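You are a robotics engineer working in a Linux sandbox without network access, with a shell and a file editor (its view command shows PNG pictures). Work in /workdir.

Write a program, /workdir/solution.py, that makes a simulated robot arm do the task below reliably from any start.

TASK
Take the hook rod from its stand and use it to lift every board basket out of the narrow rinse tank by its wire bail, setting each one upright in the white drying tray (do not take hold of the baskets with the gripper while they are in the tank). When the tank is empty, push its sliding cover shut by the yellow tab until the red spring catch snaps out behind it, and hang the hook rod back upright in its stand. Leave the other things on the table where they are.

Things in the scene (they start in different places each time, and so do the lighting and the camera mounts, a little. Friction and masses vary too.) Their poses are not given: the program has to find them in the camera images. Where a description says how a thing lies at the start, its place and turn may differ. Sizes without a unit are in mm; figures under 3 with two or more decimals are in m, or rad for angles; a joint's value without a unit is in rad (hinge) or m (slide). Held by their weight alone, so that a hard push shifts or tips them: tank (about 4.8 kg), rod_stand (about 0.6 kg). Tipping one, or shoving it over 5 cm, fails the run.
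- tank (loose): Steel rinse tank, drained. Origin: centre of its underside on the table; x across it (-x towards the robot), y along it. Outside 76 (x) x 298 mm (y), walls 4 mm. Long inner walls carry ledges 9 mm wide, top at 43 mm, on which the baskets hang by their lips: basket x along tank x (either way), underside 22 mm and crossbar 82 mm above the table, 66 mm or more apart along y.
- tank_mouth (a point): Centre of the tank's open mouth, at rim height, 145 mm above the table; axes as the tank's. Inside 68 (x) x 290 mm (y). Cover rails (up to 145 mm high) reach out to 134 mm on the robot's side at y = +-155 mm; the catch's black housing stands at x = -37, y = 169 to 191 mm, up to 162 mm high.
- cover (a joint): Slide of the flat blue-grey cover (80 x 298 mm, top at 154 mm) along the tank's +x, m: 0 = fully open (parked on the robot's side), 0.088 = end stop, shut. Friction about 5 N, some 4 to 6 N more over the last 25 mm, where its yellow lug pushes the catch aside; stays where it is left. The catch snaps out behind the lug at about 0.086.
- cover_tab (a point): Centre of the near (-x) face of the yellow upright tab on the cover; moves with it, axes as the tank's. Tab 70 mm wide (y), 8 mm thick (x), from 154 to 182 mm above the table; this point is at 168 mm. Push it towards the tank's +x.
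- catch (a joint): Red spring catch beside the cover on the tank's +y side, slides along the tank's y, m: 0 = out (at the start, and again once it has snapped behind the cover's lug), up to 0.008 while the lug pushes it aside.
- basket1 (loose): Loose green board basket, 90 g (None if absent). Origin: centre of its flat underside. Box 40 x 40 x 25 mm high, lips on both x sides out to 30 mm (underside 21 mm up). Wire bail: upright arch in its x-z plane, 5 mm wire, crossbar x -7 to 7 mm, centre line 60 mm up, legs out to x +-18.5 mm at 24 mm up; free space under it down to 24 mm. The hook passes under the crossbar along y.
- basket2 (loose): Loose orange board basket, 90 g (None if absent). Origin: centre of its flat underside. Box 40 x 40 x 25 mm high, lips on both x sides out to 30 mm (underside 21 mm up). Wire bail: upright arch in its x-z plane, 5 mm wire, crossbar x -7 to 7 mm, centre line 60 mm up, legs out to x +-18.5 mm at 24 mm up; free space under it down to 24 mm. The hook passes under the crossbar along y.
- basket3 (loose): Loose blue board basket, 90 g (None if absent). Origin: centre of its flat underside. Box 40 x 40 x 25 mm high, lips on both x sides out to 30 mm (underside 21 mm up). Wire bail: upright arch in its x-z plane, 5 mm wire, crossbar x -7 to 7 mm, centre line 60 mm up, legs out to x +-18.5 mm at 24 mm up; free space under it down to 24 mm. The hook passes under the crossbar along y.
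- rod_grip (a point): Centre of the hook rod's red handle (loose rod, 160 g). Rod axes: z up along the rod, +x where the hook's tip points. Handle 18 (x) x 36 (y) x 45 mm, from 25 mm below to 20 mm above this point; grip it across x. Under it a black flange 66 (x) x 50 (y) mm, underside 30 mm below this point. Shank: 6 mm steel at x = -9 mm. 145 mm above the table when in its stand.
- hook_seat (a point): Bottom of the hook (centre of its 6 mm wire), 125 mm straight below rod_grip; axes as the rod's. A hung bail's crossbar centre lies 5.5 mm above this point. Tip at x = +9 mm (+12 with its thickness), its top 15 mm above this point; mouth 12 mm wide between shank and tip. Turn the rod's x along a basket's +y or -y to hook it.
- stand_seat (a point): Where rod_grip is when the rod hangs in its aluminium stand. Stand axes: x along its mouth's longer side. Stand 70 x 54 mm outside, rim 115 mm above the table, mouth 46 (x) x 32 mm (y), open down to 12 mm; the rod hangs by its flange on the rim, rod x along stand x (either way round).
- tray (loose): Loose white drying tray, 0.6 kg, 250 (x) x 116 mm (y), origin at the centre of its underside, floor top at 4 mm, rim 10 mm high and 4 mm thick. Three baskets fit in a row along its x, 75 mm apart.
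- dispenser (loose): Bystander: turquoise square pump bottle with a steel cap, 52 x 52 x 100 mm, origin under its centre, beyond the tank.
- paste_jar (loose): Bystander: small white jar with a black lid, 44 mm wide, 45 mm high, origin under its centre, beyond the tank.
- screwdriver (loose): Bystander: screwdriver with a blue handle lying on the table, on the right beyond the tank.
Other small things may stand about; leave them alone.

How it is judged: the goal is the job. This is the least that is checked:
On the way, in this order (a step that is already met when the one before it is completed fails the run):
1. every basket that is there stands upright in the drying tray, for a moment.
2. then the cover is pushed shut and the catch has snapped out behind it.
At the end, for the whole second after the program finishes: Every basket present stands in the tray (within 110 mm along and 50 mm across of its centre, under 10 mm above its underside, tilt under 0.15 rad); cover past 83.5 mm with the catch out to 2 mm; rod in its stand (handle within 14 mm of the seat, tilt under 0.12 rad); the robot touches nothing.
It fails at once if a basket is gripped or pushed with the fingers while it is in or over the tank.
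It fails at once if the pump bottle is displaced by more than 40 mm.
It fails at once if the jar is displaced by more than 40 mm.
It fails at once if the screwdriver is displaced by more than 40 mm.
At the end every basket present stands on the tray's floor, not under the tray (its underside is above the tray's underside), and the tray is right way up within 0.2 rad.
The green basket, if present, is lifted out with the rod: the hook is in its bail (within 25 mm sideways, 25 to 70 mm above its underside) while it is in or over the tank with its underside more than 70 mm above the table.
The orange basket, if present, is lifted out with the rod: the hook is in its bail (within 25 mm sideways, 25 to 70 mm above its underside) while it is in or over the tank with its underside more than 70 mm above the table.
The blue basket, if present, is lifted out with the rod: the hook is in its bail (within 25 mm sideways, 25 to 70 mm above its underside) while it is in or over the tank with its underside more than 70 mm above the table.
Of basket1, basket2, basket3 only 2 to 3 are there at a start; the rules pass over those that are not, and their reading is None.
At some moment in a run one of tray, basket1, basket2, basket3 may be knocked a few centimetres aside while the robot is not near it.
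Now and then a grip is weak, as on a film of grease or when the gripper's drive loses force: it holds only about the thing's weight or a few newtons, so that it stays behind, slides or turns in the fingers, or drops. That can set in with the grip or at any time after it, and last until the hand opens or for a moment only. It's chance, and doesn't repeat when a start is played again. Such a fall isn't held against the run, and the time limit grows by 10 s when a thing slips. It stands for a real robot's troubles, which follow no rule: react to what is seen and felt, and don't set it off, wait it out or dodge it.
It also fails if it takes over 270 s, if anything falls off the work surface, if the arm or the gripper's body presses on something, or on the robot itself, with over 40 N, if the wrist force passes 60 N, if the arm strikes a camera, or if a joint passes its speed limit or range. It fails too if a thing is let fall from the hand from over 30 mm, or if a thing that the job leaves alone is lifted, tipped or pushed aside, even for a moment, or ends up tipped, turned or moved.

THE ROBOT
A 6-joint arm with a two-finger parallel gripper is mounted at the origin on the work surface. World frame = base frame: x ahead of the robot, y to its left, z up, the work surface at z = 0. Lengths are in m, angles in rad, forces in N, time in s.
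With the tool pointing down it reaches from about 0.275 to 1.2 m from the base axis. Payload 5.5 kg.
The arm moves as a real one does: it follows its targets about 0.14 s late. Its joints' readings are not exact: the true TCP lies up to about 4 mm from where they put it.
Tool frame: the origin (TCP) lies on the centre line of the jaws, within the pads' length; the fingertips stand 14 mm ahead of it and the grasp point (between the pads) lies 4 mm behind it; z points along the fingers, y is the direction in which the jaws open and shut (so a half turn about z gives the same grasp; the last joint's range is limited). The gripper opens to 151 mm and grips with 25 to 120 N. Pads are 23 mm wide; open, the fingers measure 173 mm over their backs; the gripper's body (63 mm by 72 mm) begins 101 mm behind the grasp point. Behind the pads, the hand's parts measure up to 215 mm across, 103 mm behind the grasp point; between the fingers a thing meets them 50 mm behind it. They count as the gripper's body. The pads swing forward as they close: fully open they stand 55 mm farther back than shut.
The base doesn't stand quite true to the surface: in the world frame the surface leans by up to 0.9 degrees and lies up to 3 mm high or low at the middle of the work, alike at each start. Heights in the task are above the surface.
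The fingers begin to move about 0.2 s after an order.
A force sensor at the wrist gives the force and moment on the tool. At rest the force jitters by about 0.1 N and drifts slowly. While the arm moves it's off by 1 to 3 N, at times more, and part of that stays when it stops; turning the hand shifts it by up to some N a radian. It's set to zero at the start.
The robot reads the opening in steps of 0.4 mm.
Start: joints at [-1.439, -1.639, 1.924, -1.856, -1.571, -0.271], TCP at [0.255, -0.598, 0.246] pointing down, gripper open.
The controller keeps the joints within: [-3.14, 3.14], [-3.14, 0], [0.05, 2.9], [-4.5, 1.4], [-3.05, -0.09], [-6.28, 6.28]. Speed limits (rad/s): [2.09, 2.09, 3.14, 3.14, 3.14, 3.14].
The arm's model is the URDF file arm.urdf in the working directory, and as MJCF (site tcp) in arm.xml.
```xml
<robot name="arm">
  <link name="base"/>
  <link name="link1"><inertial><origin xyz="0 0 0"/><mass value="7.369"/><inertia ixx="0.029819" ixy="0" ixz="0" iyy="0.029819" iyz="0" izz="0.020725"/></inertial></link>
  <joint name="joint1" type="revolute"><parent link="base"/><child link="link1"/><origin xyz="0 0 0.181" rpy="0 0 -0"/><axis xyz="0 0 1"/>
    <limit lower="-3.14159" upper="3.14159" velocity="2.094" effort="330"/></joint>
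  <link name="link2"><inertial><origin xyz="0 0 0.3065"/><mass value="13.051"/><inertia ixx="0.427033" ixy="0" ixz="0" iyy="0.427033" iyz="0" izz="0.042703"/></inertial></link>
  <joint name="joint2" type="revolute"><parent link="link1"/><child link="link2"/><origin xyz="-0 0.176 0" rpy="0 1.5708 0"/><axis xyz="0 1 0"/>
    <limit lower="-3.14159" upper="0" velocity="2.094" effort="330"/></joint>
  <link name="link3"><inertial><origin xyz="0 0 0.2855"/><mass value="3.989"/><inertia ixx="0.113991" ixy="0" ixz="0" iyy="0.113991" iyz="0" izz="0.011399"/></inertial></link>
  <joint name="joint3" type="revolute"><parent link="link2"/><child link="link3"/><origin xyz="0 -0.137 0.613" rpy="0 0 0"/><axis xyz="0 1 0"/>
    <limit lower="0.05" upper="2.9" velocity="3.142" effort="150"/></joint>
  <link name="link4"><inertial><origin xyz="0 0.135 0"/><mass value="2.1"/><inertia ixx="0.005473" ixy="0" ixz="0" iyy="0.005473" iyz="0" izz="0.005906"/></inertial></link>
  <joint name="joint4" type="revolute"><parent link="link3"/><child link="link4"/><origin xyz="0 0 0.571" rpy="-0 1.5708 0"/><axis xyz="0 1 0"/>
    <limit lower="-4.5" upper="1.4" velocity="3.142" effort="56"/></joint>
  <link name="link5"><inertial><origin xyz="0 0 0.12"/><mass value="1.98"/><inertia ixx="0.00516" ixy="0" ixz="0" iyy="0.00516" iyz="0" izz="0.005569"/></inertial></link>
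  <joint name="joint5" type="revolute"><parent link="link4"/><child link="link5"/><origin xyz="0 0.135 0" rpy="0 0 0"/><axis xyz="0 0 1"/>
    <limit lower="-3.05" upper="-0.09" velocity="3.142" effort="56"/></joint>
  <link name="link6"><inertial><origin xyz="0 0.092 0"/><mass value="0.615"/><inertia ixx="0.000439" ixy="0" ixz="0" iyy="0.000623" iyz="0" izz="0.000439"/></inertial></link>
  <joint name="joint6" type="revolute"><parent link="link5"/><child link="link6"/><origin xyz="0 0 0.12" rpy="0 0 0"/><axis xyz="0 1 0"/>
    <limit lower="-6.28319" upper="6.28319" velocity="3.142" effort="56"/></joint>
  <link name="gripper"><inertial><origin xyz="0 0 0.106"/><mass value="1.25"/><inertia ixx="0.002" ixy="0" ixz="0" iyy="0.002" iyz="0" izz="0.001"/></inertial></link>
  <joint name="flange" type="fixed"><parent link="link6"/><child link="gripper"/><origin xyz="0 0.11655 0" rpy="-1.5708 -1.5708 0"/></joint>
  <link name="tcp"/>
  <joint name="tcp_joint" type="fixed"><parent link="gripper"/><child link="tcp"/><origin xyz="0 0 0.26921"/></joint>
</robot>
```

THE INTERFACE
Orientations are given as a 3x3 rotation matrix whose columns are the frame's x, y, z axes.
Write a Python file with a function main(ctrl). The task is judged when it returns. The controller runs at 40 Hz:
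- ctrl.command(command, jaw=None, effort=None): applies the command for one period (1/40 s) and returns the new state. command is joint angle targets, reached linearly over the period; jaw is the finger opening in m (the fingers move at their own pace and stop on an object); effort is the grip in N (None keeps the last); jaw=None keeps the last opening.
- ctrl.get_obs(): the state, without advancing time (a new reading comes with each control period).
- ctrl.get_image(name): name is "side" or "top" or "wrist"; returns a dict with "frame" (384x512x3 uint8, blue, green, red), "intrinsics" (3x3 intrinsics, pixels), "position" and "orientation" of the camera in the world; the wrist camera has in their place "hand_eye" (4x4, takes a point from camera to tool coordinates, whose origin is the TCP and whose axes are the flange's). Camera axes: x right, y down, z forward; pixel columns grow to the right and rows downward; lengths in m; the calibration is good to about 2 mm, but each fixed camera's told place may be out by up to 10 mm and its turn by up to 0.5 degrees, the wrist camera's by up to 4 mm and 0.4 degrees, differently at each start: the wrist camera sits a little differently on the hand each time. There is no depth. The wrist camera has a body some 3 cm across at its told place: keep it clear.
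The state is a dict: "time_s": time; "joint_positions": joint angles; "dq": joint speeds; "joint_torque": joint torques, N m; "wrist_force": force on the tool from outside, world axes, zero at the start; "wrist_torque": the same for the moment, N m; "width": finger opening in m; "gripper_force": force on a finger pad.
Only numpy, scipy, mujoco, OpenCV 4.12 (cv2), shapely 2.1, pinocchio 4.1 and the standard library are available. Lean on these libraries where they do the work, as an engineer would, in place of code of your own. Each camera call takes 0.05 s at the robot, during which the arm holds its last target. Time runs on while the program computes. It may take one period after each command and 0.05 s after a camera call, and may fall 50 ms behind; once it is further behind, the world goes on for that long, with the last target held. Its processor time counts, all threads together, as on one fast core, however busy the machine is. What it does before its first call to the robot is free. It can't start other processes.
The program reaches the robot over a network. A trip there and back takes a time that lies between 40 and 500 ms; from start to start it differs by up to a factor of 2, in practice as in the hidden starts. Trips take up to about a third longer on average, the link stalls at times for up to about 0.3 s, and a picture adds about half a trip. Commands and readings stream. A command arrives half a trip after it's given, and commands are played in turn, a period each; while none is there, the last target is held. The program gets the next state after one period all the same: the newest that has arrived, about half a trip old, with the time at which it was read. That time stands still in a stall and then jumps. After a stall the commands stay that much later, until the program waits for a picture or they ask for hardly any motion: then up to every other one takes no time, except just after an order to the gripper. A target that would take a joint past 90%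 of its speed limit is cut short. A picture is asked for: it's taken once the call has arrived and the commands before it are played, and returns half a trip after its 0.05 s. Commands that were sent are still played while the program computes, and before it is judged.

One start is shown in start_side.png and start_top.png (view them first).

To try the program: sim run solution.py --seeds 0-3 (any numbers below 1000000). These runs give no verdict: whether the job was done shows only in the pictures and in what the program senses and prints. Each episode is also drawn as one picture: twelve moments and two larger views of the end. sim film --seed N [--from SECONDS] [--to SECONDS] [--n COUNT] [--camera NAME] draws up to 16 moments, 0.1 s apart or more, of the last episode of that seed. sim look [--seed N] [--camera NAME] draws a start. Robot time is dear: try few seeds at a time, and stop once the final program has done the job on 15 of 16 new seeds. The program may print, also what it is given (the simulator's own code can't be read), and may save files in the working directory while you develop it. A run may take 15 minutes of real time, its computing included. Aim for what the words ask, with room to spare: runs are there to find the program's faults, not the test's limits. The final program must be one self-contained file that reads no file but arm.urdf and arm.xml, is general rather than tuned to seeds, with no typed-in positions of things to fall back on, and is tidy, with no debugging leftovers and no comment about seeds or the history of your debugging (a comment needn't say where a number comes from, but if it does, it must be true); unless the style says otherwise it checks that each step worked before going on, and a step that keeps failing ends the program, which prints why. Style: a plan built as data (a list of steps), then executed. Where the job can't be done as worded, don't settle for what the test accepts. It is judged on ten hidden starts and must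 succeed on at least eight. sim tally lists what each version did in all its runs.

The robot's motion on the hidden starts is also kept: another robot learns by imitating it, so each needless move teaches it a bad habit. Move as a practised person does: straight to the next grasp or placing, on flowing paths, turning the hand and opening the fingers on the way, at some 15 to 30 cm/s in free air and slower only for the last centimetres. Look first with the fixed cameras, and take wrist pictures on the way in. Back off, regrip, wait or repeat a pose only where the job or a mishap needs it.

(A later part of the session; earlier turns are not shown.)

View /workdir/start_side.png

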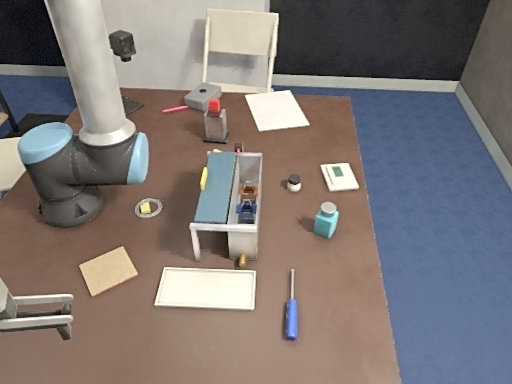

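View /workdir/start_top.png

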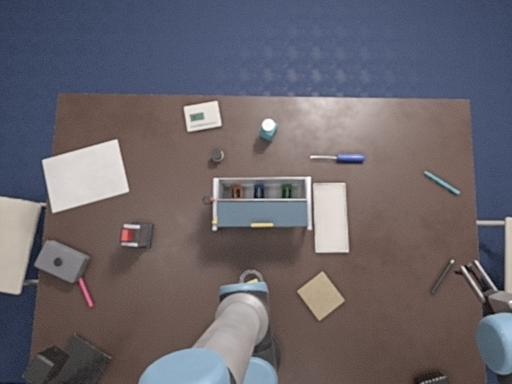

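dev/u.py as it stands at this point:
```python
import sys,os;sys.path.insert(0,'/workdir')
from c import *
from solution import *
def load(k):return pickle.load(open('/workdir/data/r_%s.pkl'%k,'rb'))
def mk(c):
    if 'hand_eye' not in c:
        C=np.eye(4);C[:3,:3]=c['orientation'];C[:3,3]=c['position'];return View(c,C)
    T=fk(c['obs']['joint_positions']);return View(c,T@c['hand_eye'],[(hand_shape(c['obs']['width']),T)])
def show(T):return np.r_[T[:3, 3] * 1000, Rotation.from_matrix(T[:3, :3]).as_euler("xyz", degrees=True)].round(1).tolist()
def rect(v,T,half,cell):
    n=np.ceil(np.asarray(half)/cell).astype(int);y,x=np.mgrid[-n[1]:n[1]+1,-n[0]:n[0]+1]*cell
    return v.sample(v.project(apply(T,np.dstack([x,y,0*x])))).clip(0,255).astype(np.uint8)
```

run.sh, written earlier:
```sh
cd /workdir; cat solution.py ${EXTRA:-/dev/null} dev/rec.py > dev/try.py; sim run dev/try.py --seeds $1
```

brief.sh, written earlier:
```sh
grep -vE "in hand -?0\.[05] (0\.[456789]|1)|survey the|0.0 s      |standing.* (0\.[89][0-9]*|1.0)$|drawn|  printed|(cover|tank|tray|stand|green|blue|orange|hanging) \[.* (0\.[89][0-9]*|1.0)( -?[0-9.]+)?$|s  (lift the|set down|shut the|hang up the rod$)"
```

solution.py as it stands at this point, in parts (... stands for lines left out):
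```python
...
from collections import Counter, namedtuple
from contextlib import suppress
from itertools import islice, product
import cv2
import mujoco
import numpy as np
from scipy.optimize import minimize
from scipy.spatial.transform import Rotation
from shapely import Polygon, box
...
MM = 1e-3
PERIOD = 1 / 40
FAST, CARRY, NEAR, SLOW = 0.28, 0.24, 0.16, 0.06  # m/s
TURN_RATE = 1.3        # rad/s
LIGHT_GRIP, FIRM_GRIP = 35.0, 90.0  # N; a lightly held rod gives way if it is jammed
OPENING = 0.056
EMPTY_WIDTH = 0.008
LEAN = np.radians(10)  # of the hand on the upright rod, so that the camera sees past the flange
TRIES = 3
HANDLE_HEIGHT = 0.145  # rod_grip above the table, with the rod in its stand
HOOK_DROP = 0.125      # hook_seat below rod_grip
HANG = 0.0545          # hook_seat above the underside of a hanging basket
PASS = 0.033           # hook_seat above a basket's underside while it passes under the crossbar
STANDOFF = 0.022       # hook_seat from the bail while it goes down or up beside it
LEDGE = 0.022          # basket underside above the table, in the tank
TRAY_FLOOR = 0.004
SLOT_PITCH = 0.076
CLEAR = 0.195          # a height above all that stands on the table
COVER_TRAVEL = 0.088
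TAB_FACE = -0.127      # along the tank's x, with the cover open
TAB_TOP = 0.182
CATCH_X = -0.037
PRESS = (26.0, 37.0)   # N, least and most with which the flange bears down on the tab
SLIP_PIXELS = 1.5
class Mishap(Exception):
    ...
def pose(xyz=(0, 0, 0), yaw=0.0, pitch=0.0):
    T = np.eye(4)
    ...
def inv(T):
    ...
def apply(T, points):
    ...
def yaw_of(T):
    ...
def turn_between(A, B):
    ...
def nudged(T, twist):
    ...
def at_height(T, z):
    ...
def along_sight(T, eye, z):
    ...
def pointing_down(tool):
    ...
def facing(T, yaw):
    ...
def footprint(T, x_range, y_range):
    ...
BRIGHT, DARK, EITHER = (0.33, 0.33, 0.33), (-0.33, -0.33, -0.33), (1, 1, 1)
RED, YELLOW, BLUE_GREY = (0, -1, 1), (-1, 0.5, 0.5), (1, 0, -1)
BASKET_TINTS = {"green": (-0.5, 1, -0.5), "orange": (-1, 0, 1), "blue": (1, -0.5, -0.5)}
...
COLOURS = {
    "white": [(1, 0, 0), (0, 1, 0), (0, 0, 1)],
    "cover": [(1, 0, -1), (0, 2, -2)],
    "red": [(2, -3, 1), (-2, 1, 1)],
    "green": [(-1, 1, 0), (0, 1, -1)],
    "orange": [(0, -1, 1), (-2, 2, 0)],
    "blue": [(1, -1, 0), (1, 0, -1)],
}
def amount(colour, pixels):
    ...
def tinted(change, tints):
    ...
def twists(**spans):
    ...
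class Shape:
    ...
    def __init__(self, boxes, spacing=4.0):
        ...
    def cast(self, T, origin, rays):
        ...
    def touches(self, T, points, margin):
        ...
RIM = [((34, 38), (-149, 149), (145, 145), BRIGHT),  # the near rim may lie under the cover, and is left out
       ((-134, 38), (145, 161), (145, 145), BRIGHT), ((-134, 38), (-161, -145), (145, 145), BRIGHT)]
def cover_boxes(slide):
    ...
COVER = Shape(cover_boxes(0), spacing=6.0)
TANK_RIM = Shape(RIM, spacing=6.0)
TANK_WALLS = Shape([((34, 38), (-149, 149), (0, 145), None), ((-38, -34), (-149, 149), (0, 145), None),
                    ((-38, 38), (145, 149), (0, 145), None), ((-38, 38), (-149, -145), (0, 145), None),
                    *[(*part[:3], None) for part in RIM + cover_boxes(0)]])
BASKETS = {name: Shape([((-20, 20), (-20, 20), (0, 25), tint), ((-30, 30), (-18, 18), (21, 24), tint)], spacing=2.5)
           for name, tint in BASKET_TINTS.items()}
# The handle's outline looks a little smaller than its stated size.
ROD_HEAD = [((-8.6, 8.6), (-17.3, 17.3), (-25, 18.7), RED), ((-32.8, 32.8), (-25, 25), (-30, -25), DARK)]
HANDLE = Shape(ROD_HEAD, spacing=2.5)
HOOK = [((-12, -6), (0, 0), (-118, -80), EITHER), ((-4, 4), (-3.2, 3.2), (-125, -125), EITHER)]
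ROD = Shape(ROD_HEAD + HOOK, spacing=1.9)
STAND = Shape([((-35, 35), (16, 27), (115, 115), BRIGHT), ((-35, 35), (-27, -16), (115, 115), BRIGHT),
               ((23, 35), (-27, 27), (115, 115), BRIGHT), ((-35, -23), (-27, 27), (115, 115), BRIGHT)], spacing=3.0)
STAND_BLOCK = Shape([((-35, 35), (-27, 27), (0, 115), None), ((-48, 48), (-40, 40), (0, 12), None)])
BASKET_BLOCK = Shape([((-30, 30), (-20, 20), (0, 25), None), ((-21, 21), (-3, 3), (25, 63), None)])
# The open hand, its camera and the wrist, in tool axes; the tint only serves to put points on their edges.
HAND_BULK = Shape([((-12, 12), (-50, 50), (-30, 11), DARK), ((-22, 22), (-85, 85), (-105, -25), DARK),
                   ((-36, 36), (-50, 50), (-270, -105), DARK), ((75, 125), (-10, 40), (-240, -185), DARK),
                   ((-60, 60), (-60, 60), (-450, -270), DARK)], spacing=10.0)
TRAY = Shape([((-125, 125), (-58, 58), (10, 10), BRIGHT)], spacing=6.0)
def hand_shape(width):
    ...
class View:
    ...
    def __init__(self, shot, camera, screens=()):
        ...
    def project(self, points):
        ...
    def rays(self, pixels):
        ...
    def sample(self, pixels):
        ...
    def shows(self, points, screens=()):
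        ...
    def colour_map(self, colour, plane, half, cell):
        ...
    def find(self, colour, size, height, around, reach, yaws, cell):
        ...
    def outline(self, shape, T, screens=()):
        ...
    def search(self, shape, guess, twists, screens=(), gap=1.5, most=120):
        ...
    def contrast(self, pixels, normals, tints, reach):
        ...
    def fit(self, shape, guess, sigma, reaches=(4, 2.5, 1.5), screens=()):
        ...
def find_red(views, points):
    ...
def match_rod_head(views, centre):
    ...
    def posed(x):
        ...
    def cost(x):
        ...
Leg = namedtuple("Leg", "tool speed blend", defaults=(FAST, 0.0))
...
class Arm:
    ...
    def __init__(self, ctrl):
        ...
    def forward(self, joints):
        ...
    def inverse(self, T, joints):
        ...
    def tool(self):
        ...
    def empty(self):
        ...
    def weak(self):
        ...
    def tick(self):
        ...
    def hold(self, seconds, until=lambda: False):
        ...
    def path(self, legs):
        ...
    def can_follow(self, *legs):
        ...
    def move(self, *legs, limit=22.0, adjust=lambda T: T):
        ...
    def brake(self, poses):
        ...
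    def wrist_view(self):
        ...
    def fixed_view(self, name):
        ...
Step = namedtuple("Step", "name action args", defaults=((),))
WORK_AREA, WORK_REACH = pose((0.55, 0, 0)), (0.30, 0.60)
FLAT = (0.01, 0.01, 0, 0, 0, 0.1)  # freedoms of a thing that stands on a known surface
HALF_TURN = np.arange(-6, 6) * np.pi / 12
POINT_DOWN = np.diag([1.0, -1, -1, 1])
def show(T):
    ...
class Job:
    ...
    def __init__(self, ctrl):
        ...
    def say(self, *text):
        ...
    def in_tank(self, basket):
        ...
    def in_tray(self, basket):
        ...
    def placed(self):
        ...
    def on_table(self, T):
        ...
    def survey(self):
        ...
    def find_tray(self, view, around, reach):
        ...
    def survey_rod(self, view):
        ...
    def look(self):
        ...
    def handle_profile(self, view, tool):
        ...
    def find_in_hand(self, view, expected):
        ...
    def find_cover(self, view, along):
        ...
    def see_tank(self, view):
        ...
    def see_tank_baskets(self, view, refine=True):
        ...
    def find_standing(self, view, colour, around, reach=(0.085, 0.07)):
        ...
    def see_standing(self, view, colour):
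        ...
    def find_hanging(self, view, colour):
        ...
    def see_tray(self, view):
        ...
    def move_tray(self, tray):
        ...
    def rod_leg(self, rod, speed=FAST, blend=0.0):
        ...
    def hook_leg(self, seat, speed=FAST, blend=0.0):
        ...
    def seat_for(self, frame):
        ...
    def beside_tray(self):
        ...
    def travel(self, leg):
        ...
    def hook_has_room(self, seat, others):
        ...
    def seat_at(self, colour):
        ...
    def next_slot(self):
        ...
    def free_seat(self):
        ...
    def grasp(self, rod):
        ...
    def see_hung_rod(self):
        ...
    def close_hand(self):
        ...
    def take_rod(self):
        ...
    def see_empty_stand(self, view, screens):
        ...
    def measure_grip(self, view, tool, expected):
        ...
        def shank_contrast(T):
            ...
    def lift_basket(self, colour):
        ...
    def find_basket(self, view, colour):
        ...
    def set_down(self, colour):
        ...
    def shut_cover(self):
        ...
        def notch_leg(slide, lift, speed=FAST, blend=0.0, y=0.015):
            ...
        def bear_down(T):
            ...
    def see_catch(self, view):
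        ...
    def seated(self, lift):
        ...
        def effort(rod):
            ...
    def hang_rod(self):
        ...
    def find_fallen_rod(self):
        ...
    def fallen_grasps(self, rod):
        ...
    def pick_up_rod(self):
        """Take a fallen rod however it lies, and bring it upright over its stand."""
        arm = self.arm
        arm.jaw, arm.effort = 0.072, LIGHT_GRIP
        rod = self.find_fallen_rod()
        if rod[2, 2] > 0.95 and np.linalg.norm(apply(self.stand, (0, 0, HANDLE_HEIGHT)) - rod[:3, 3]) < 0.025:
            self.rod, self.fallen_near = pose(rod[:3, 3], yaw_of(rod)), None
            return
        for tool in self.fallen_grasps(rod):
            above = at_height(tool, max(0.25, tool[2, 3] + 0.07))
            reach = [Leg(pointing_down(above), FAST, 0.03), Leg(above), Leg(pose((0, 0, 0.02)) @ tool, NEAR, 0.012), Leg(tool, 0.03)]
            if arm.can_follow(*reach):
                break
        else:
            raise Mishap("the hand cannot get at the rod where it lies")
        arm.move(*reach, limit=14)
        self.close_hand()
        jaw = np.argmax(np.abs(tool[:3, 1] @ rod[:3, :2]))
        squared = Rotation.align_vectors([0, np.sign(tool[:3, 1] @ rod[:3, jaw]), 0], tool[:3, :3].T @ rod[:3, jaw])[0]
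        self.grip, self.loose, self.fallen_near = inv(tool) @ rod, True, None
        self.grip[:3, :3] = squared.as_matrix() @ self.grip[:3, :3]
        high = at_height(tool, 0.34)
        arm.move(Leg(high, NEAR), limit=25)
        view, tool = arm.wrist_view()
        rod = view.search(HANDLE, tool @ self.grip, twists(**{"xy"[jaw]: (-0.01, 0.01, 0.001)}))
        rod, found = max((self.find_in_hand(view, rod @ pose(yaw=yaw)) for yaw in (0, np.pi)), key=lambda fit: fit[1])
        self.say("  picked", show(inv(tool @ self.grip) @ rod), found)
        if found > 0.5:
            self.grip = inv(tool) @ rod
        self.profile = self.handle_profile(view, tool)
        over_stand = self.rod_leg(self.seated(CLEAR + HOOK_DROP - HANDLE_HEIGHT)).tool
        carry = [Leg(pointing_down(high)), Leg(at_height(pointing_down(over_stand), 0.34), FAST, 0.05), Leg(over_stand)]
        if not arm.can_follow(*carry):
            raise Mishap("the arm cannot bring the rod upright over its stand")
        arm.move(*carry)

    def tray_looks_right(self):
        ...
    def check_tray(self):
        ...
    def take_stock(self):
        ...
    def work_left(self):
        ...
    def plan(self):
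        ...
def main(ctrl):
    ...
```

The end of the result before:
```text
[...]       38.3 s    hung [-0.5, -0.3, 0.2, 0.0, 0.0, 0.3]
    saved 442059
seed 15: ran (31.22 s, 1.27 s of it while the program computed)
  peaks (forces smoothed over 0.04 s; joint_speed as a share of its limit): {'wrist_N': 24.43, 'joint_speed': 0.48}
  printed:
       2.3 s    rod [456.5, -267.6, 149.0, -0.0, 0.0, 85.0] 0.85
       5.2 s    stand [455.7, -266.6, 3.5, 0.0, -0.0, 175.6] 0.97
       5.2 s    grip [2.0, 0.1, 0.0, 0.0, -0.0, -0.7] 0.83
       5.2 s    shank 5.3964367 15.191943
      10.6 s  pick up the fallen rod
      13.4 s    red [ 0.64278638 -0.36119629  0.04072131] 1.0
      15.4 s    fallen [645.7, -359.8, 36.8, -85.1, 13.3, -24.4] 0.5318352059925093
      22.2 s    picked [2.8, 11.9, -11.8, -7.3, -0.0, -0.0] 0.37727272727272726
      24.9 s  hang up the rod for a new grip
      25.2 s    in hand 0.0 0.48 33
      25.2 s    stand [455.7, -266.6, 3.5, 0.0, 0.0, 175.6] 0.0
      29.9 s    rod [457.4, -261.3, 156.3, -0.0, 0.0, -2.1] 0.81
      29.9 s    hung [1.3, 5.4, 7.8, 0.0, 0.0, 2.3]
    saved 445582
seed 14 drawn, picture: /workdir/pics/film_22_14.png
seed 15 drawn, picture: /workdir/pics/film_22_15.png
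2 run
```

```bash
cd /workdir/dev; python -c "
from u import *
f=[]
for k in (442059,445582):
  p=[c for c in load(k)[0] if 'hand_eye' in c];f+=[p[i]['frame'][0:300,90:420] for i in (2,4,5,6,7)]
a=cv2.imread('../pics/film_22_15.png')
cv2.imwrite('../m.png',np.vstack([np.hstack(f[:5]),np.hstack(f[5:]),cv2.resize(a[225:675],(1650,619))]))"
```

View /workdir/m.png

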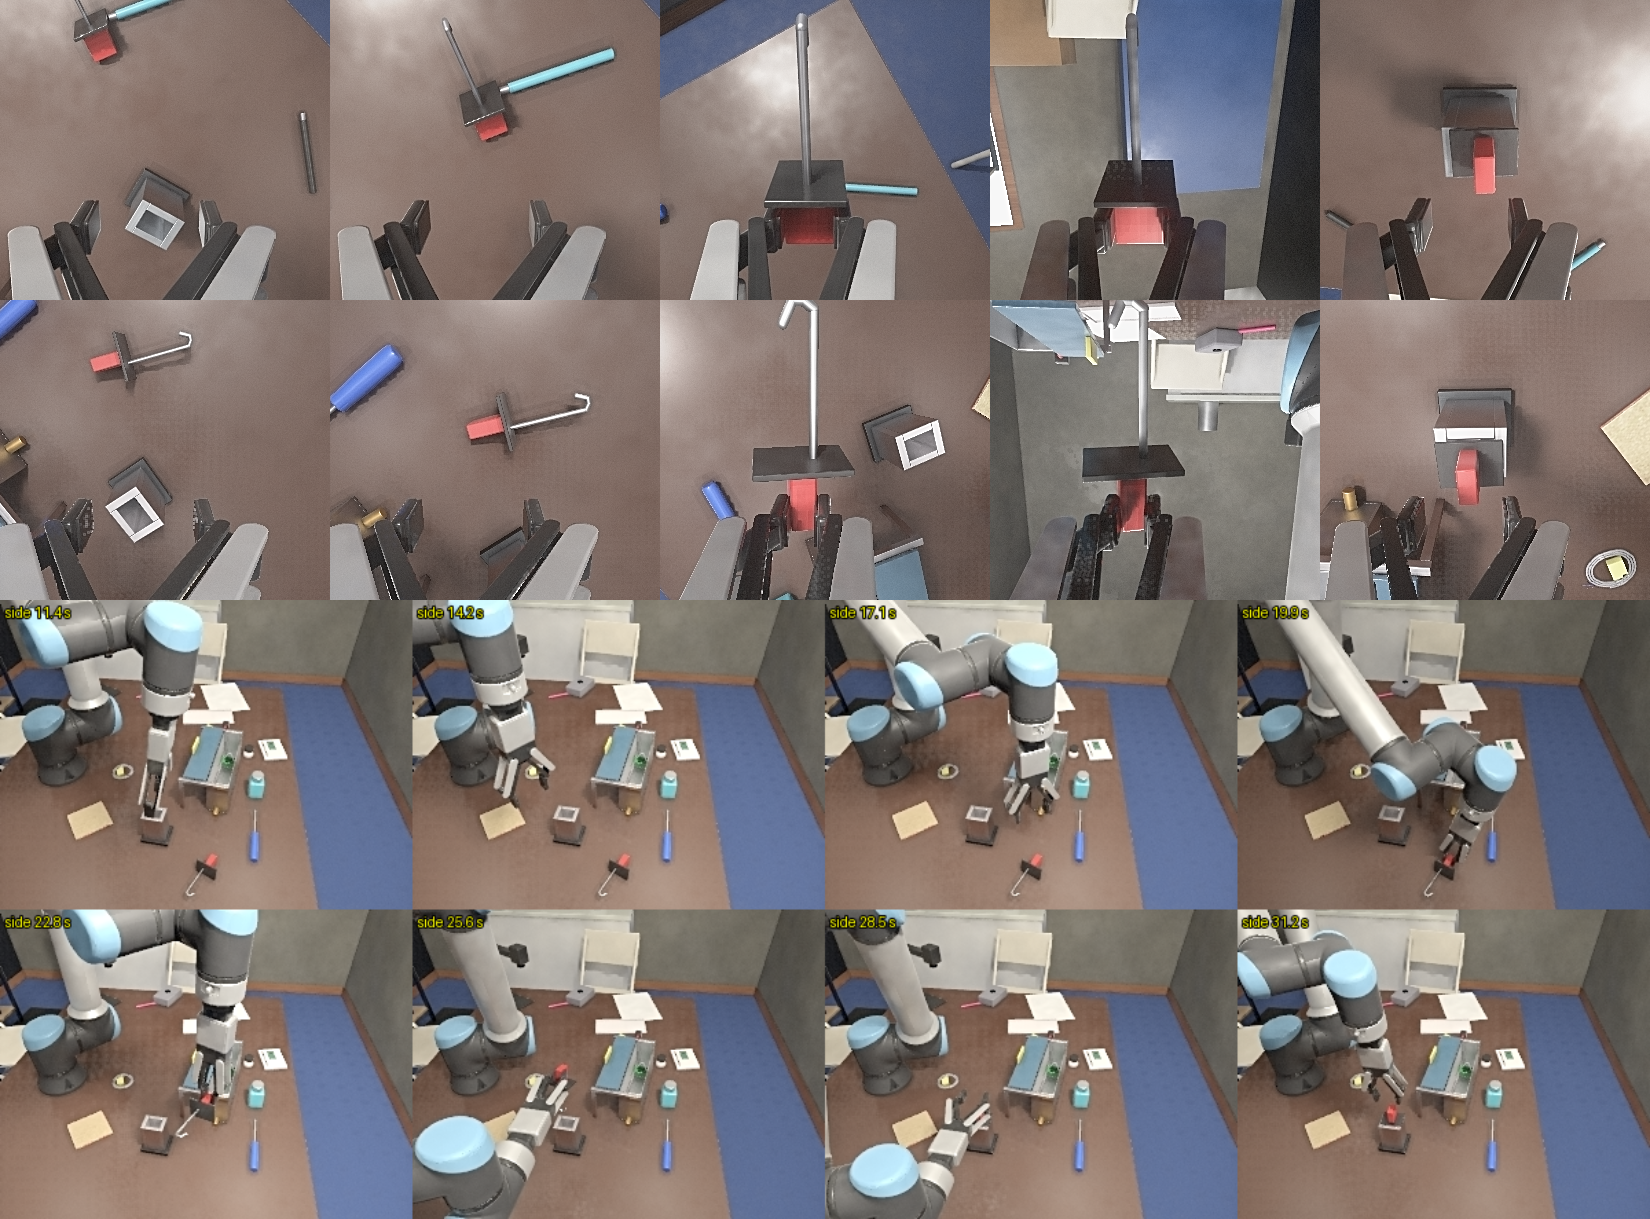

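```bash
cd /workdir; python - <<'E'
s=open('solution.py').read()
def rep(a,b):
    global s
    assert s.count(a)>=1,a
    s=s.replace(a,b)
rep("((-12, -6), (0, 0), (-118, -80), EITHER)","((-11.8, -6.2), (-2.8, 2.8), (-120, -34), EITHER)")
rep('''        rod, found = max((self.find_in_hand(view, rod @ pose(yaw=yaw)) for yaw in (0, np.pi)), key=lambda fit: fit[1])
''','''        rod, found = max((view.fit(ROD, rod @ pose(yaw=yaw), (0.001, 0.001, 0.002, 0.01, 0.01, 0.01), (5, 3, 2, 1.5))
                          for yaw in (0, np.pi)), key=lambda fit: fit[1])
''')
open('solution.py','w').write(s)
E
cat > dev/x3.py <<'E'


_g=Job.grasp;_fs=Job.free_seat;N=[0]
Job.grasp=lambda s,rod:_g(s,rod) if s.stand is not None else facing(pose(rod[:3,3],yaw_of(rod)+np.pi/2),np.pi)@pose(pitch=LEAN)@POINT_DOWN
def fs(s):
    seat=_fs(s);N[0]+=1;side=-np.sign(apply(inv(s.tray),s.tank[:3,3])[1])
    if N[0]==1:return pose(s.tray[:3,1]*side*.045+[0,0,.002])@seat
    if N[0]==3:return pose(s.tray[:3,1]*side*.095-[0,0,.004])@seat@pose(yaw=.5)
    return seat
Job.free_seat=fs
E
cat > dev/x4.py <<'E'


_tick=Arm.tick;_lb=Job.lift_basket;D={'n':None}
def tick(s):
    if D['n'] is not None:
        D['n']+=1
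        if 22<D['n']<34:
            s.state=s.ctrl.command(s.joints,jaw=.024,effort=s.effort);return
    _tick(s)
Arm.tick=tick
def lb(s,c):
    if D['n'] is None:D['n']=0
    _lb(s,c)
Job.lift_basket=lb
E
EXTRA=dev/x3.py bash dev/run.sh 16 > log3.txt; grep -vE "in hand -?0\.[05]|0.0 s|cover \[|tray \[" log3.txt;  EXTRA=dev/x4.py bash dev/run.sh 17 > log4.txt; bash dev/brief.sh < log4.txt
```

```text
seed 16: ran (41.48 s, 0.63 s of it while the program computed)
  peaks (forces smoothed over 0.04 s; joint_speed as a share of its limit): {'wrist_N': 7.42, 'joint_speed': 0.56}
  printed:
       4.4 s    rod [494.4, 355.8, 149.4, -0.0, 0.0, -66.3] 0.87
       7.4 s    stand [492.6, 355.7, 5.3, 0.0, -0.0, 23.1] 0.98
       7.4 s    grip [-1.3, 0.3, 0.0, -0.0, 0.0, -0.1] 0.88
       7.4 s    shank 10.111533 1.7036995
       7.4 s  lift the orange basket
      10.3 s    tank [567.2, -108.7, 4.9, 0.0, -0.0, -2.3] 0.92 6.5
      10.3 s      green [0.0, -91.4, 22.0, 0.0, 0.0, 0.3] 4.6 0.07
      10.3 s      orange [-2.0, 97.2, 22.0, -0.0, 0.0, -0.3] 9.0 1.0
      15.8 s  set down the orange basket
      16.0 s      orange hanging [-0.2, 2.4, -1.2, 1.5, -0.2, -0.9] 27.1 1.0
      20.1 s      orange hanging [6.1, -18.7, 0.2, -17.1, -0.1, -0.3] 3.8 0.03
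      20.1 s      orange standing [40.0, -44.1, 0.4, -1.6, 0.9, -2.0] 19.6 0.96
      20.1 s  failed to set down the orange basket: the orange basket does not stand where it was put
      20.4 s  lift the orange basket
      21.7 s      orange standing [38.5, -43.7, 0.5, -4.7, 1.5, -2.2] 24.5 0.77
      25.9 s  set down the orange basket
      26.2 s      orange hanging [-7.9, 18.1, -0.1, 17.2, -0.3, -0.0] 1.0 0.11
      26.2 s  failed to set down the orange basket: the orange basket is not on the hook
      26.5 s  lift the orange basket
      27.7 s      orange standing [39.5, -30.7, -0.6, -2.8, 1.4, 0.0] 27.1 0.92
      31.8 s  set down the orange basket
      32.1 s      orange hanging [-0.7, 1.9, -0.6, 1.0, -0.1, -0.3] 26.0 0.99
      36.1 s      orange standing [42.0, -0.6, 4.4, -0.2, -0.7, 179.3] 21.3 0.99
      36.1 s  lift the green basket
      37.7 s    tank [567.4, -108.1, 5.6, 0.1, -0.0, -2.5] 0.83 6.4
      37.7 s      green [-1.5, -91.6, 22.0, 0.0, -0.0, 0.5] 5.7 0.33
      37.7 s      green hanging [-5.7, -18.5, 0.1, -17.1, 0.4, 1.3] 7.8 0.01
      37.7 s      green standing [51.0, -9.0, 0.0, 0.0, 0.0, -75.0] 0.3 0.0
      37.7 s      green [-2.0, -92.0, 22.0, -0.0, 0.0, 0.0] 9.8 1
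      37.7 s  failed to lift the green basket: the green basket is not where it was
      38.2 s  lift the green basket
      39.0 s    tank [567.3, -108.5, 5.7, 0.1, -0.0, -2.6] 0.87 6.4
      39.0 s      green [-1.4, -91.5, 22.0, 0.0, -0.0, 0.5] 5.8 0.32
      39.0 s      green hanging [-5.4, -11.5, -1.1, -15.4, 0.0, 0.0] 7.3 0.09
      39.0 s      green standing [51.0, -12.0, 0.0, 0.0, 0.0, 75.0] 0.3 0.0
      39.0 s      green [-2.0, -94.0, 22.0, 0.0, 0.0, -0.0] 10.0 1
      39.0 s  failed to lift the green basket: the green basket is not where it was
      39.4 s  lift the green basket
      39.9 s    tank [567.0, -108.6, 5.6, 0.1, -0.0, -2.6] 0.8 6.6
      39.9 s      green [-1.3, -91.5, 22.0, -0.0, -0.0, 0.3] 6.0 0.34
      39.9 s      green hanging [-5.6, -13.0, -0.7, -15.3, 0.1, 0.3] 7.3 0.06
      39.9 s      green standing [36.0, -18.0, 0.0, 0.0, 0.0, -75.0] 0.3 0.0
      39.9 s      green [-2.0, -94.0, 22.0, -0.0, 0.0, -0.0] 9.8 1
      39.9 s  failed to lift the green basket: the green basket is not where it was
      39.9 s  giving up after 3 tries
    saved 397239
seed 16 drawn, picture: /workdir/pics/film_23_16.png
1 run
seed 17: ran (24.36 s, 2.6 s of it while the program computed)
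  peaks (forces smoothed over 0.04 s; joint_speed as a share of its limit): {'wrist_N': 7.47, 'joint_speed': 0.26}
       0.0 s  take the rod
       2.3 s    rod [525.4, -348.1, 148.6, 0.0, -0.0, -67.2] 0.98
       5.4 s    grip [1.5, -0.6, -0.0, -0.0, -0.0, -0.3] 0.97
       5.4 s    shank 28.55108 5.4483933
       6.5 s  failed to lift the orange basket: the grip has given way
       7.5 s  pick up the fallen rod
       9.9 s    red [ 0.45838867 -0.25005128  0.04588235] 1.0
      11.6 s    fallen [452.1, -254.2, 23.2, -108.7, -34.9, 8.5] 0.33454545454545453
      11.6 s  failed to pick up the fallen rod: cannot make out how the rod lies
      11.6 s  pick up the fallen rod
      15.4 s    red [ 0.4580746  -0.25003013  0.04579775] 1.0
      17.1 s    fallen [450.4, -258.8, 19.3, -138.9, -60.0, 42.9] 0.45714285714285713
      17.1 s  failed to pick up the fallen rod: the hand cannot get at the rod where it lies
      17.1 s  pick up the fallen rod
      20.4 s    red [ 0.4580122  -0.24976893  0.04597647] 1.0
      22.2 s    fallen [452.0, -258.8, 23.3, 176.4, 67.4, -97.6] 0.697841726618705
      22.2 s  failed to pick up the fallen rod: the hand cannot get at the rod where it lies
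      22.2 s  giving up after 3 tries
    saved 415653
1 run
```

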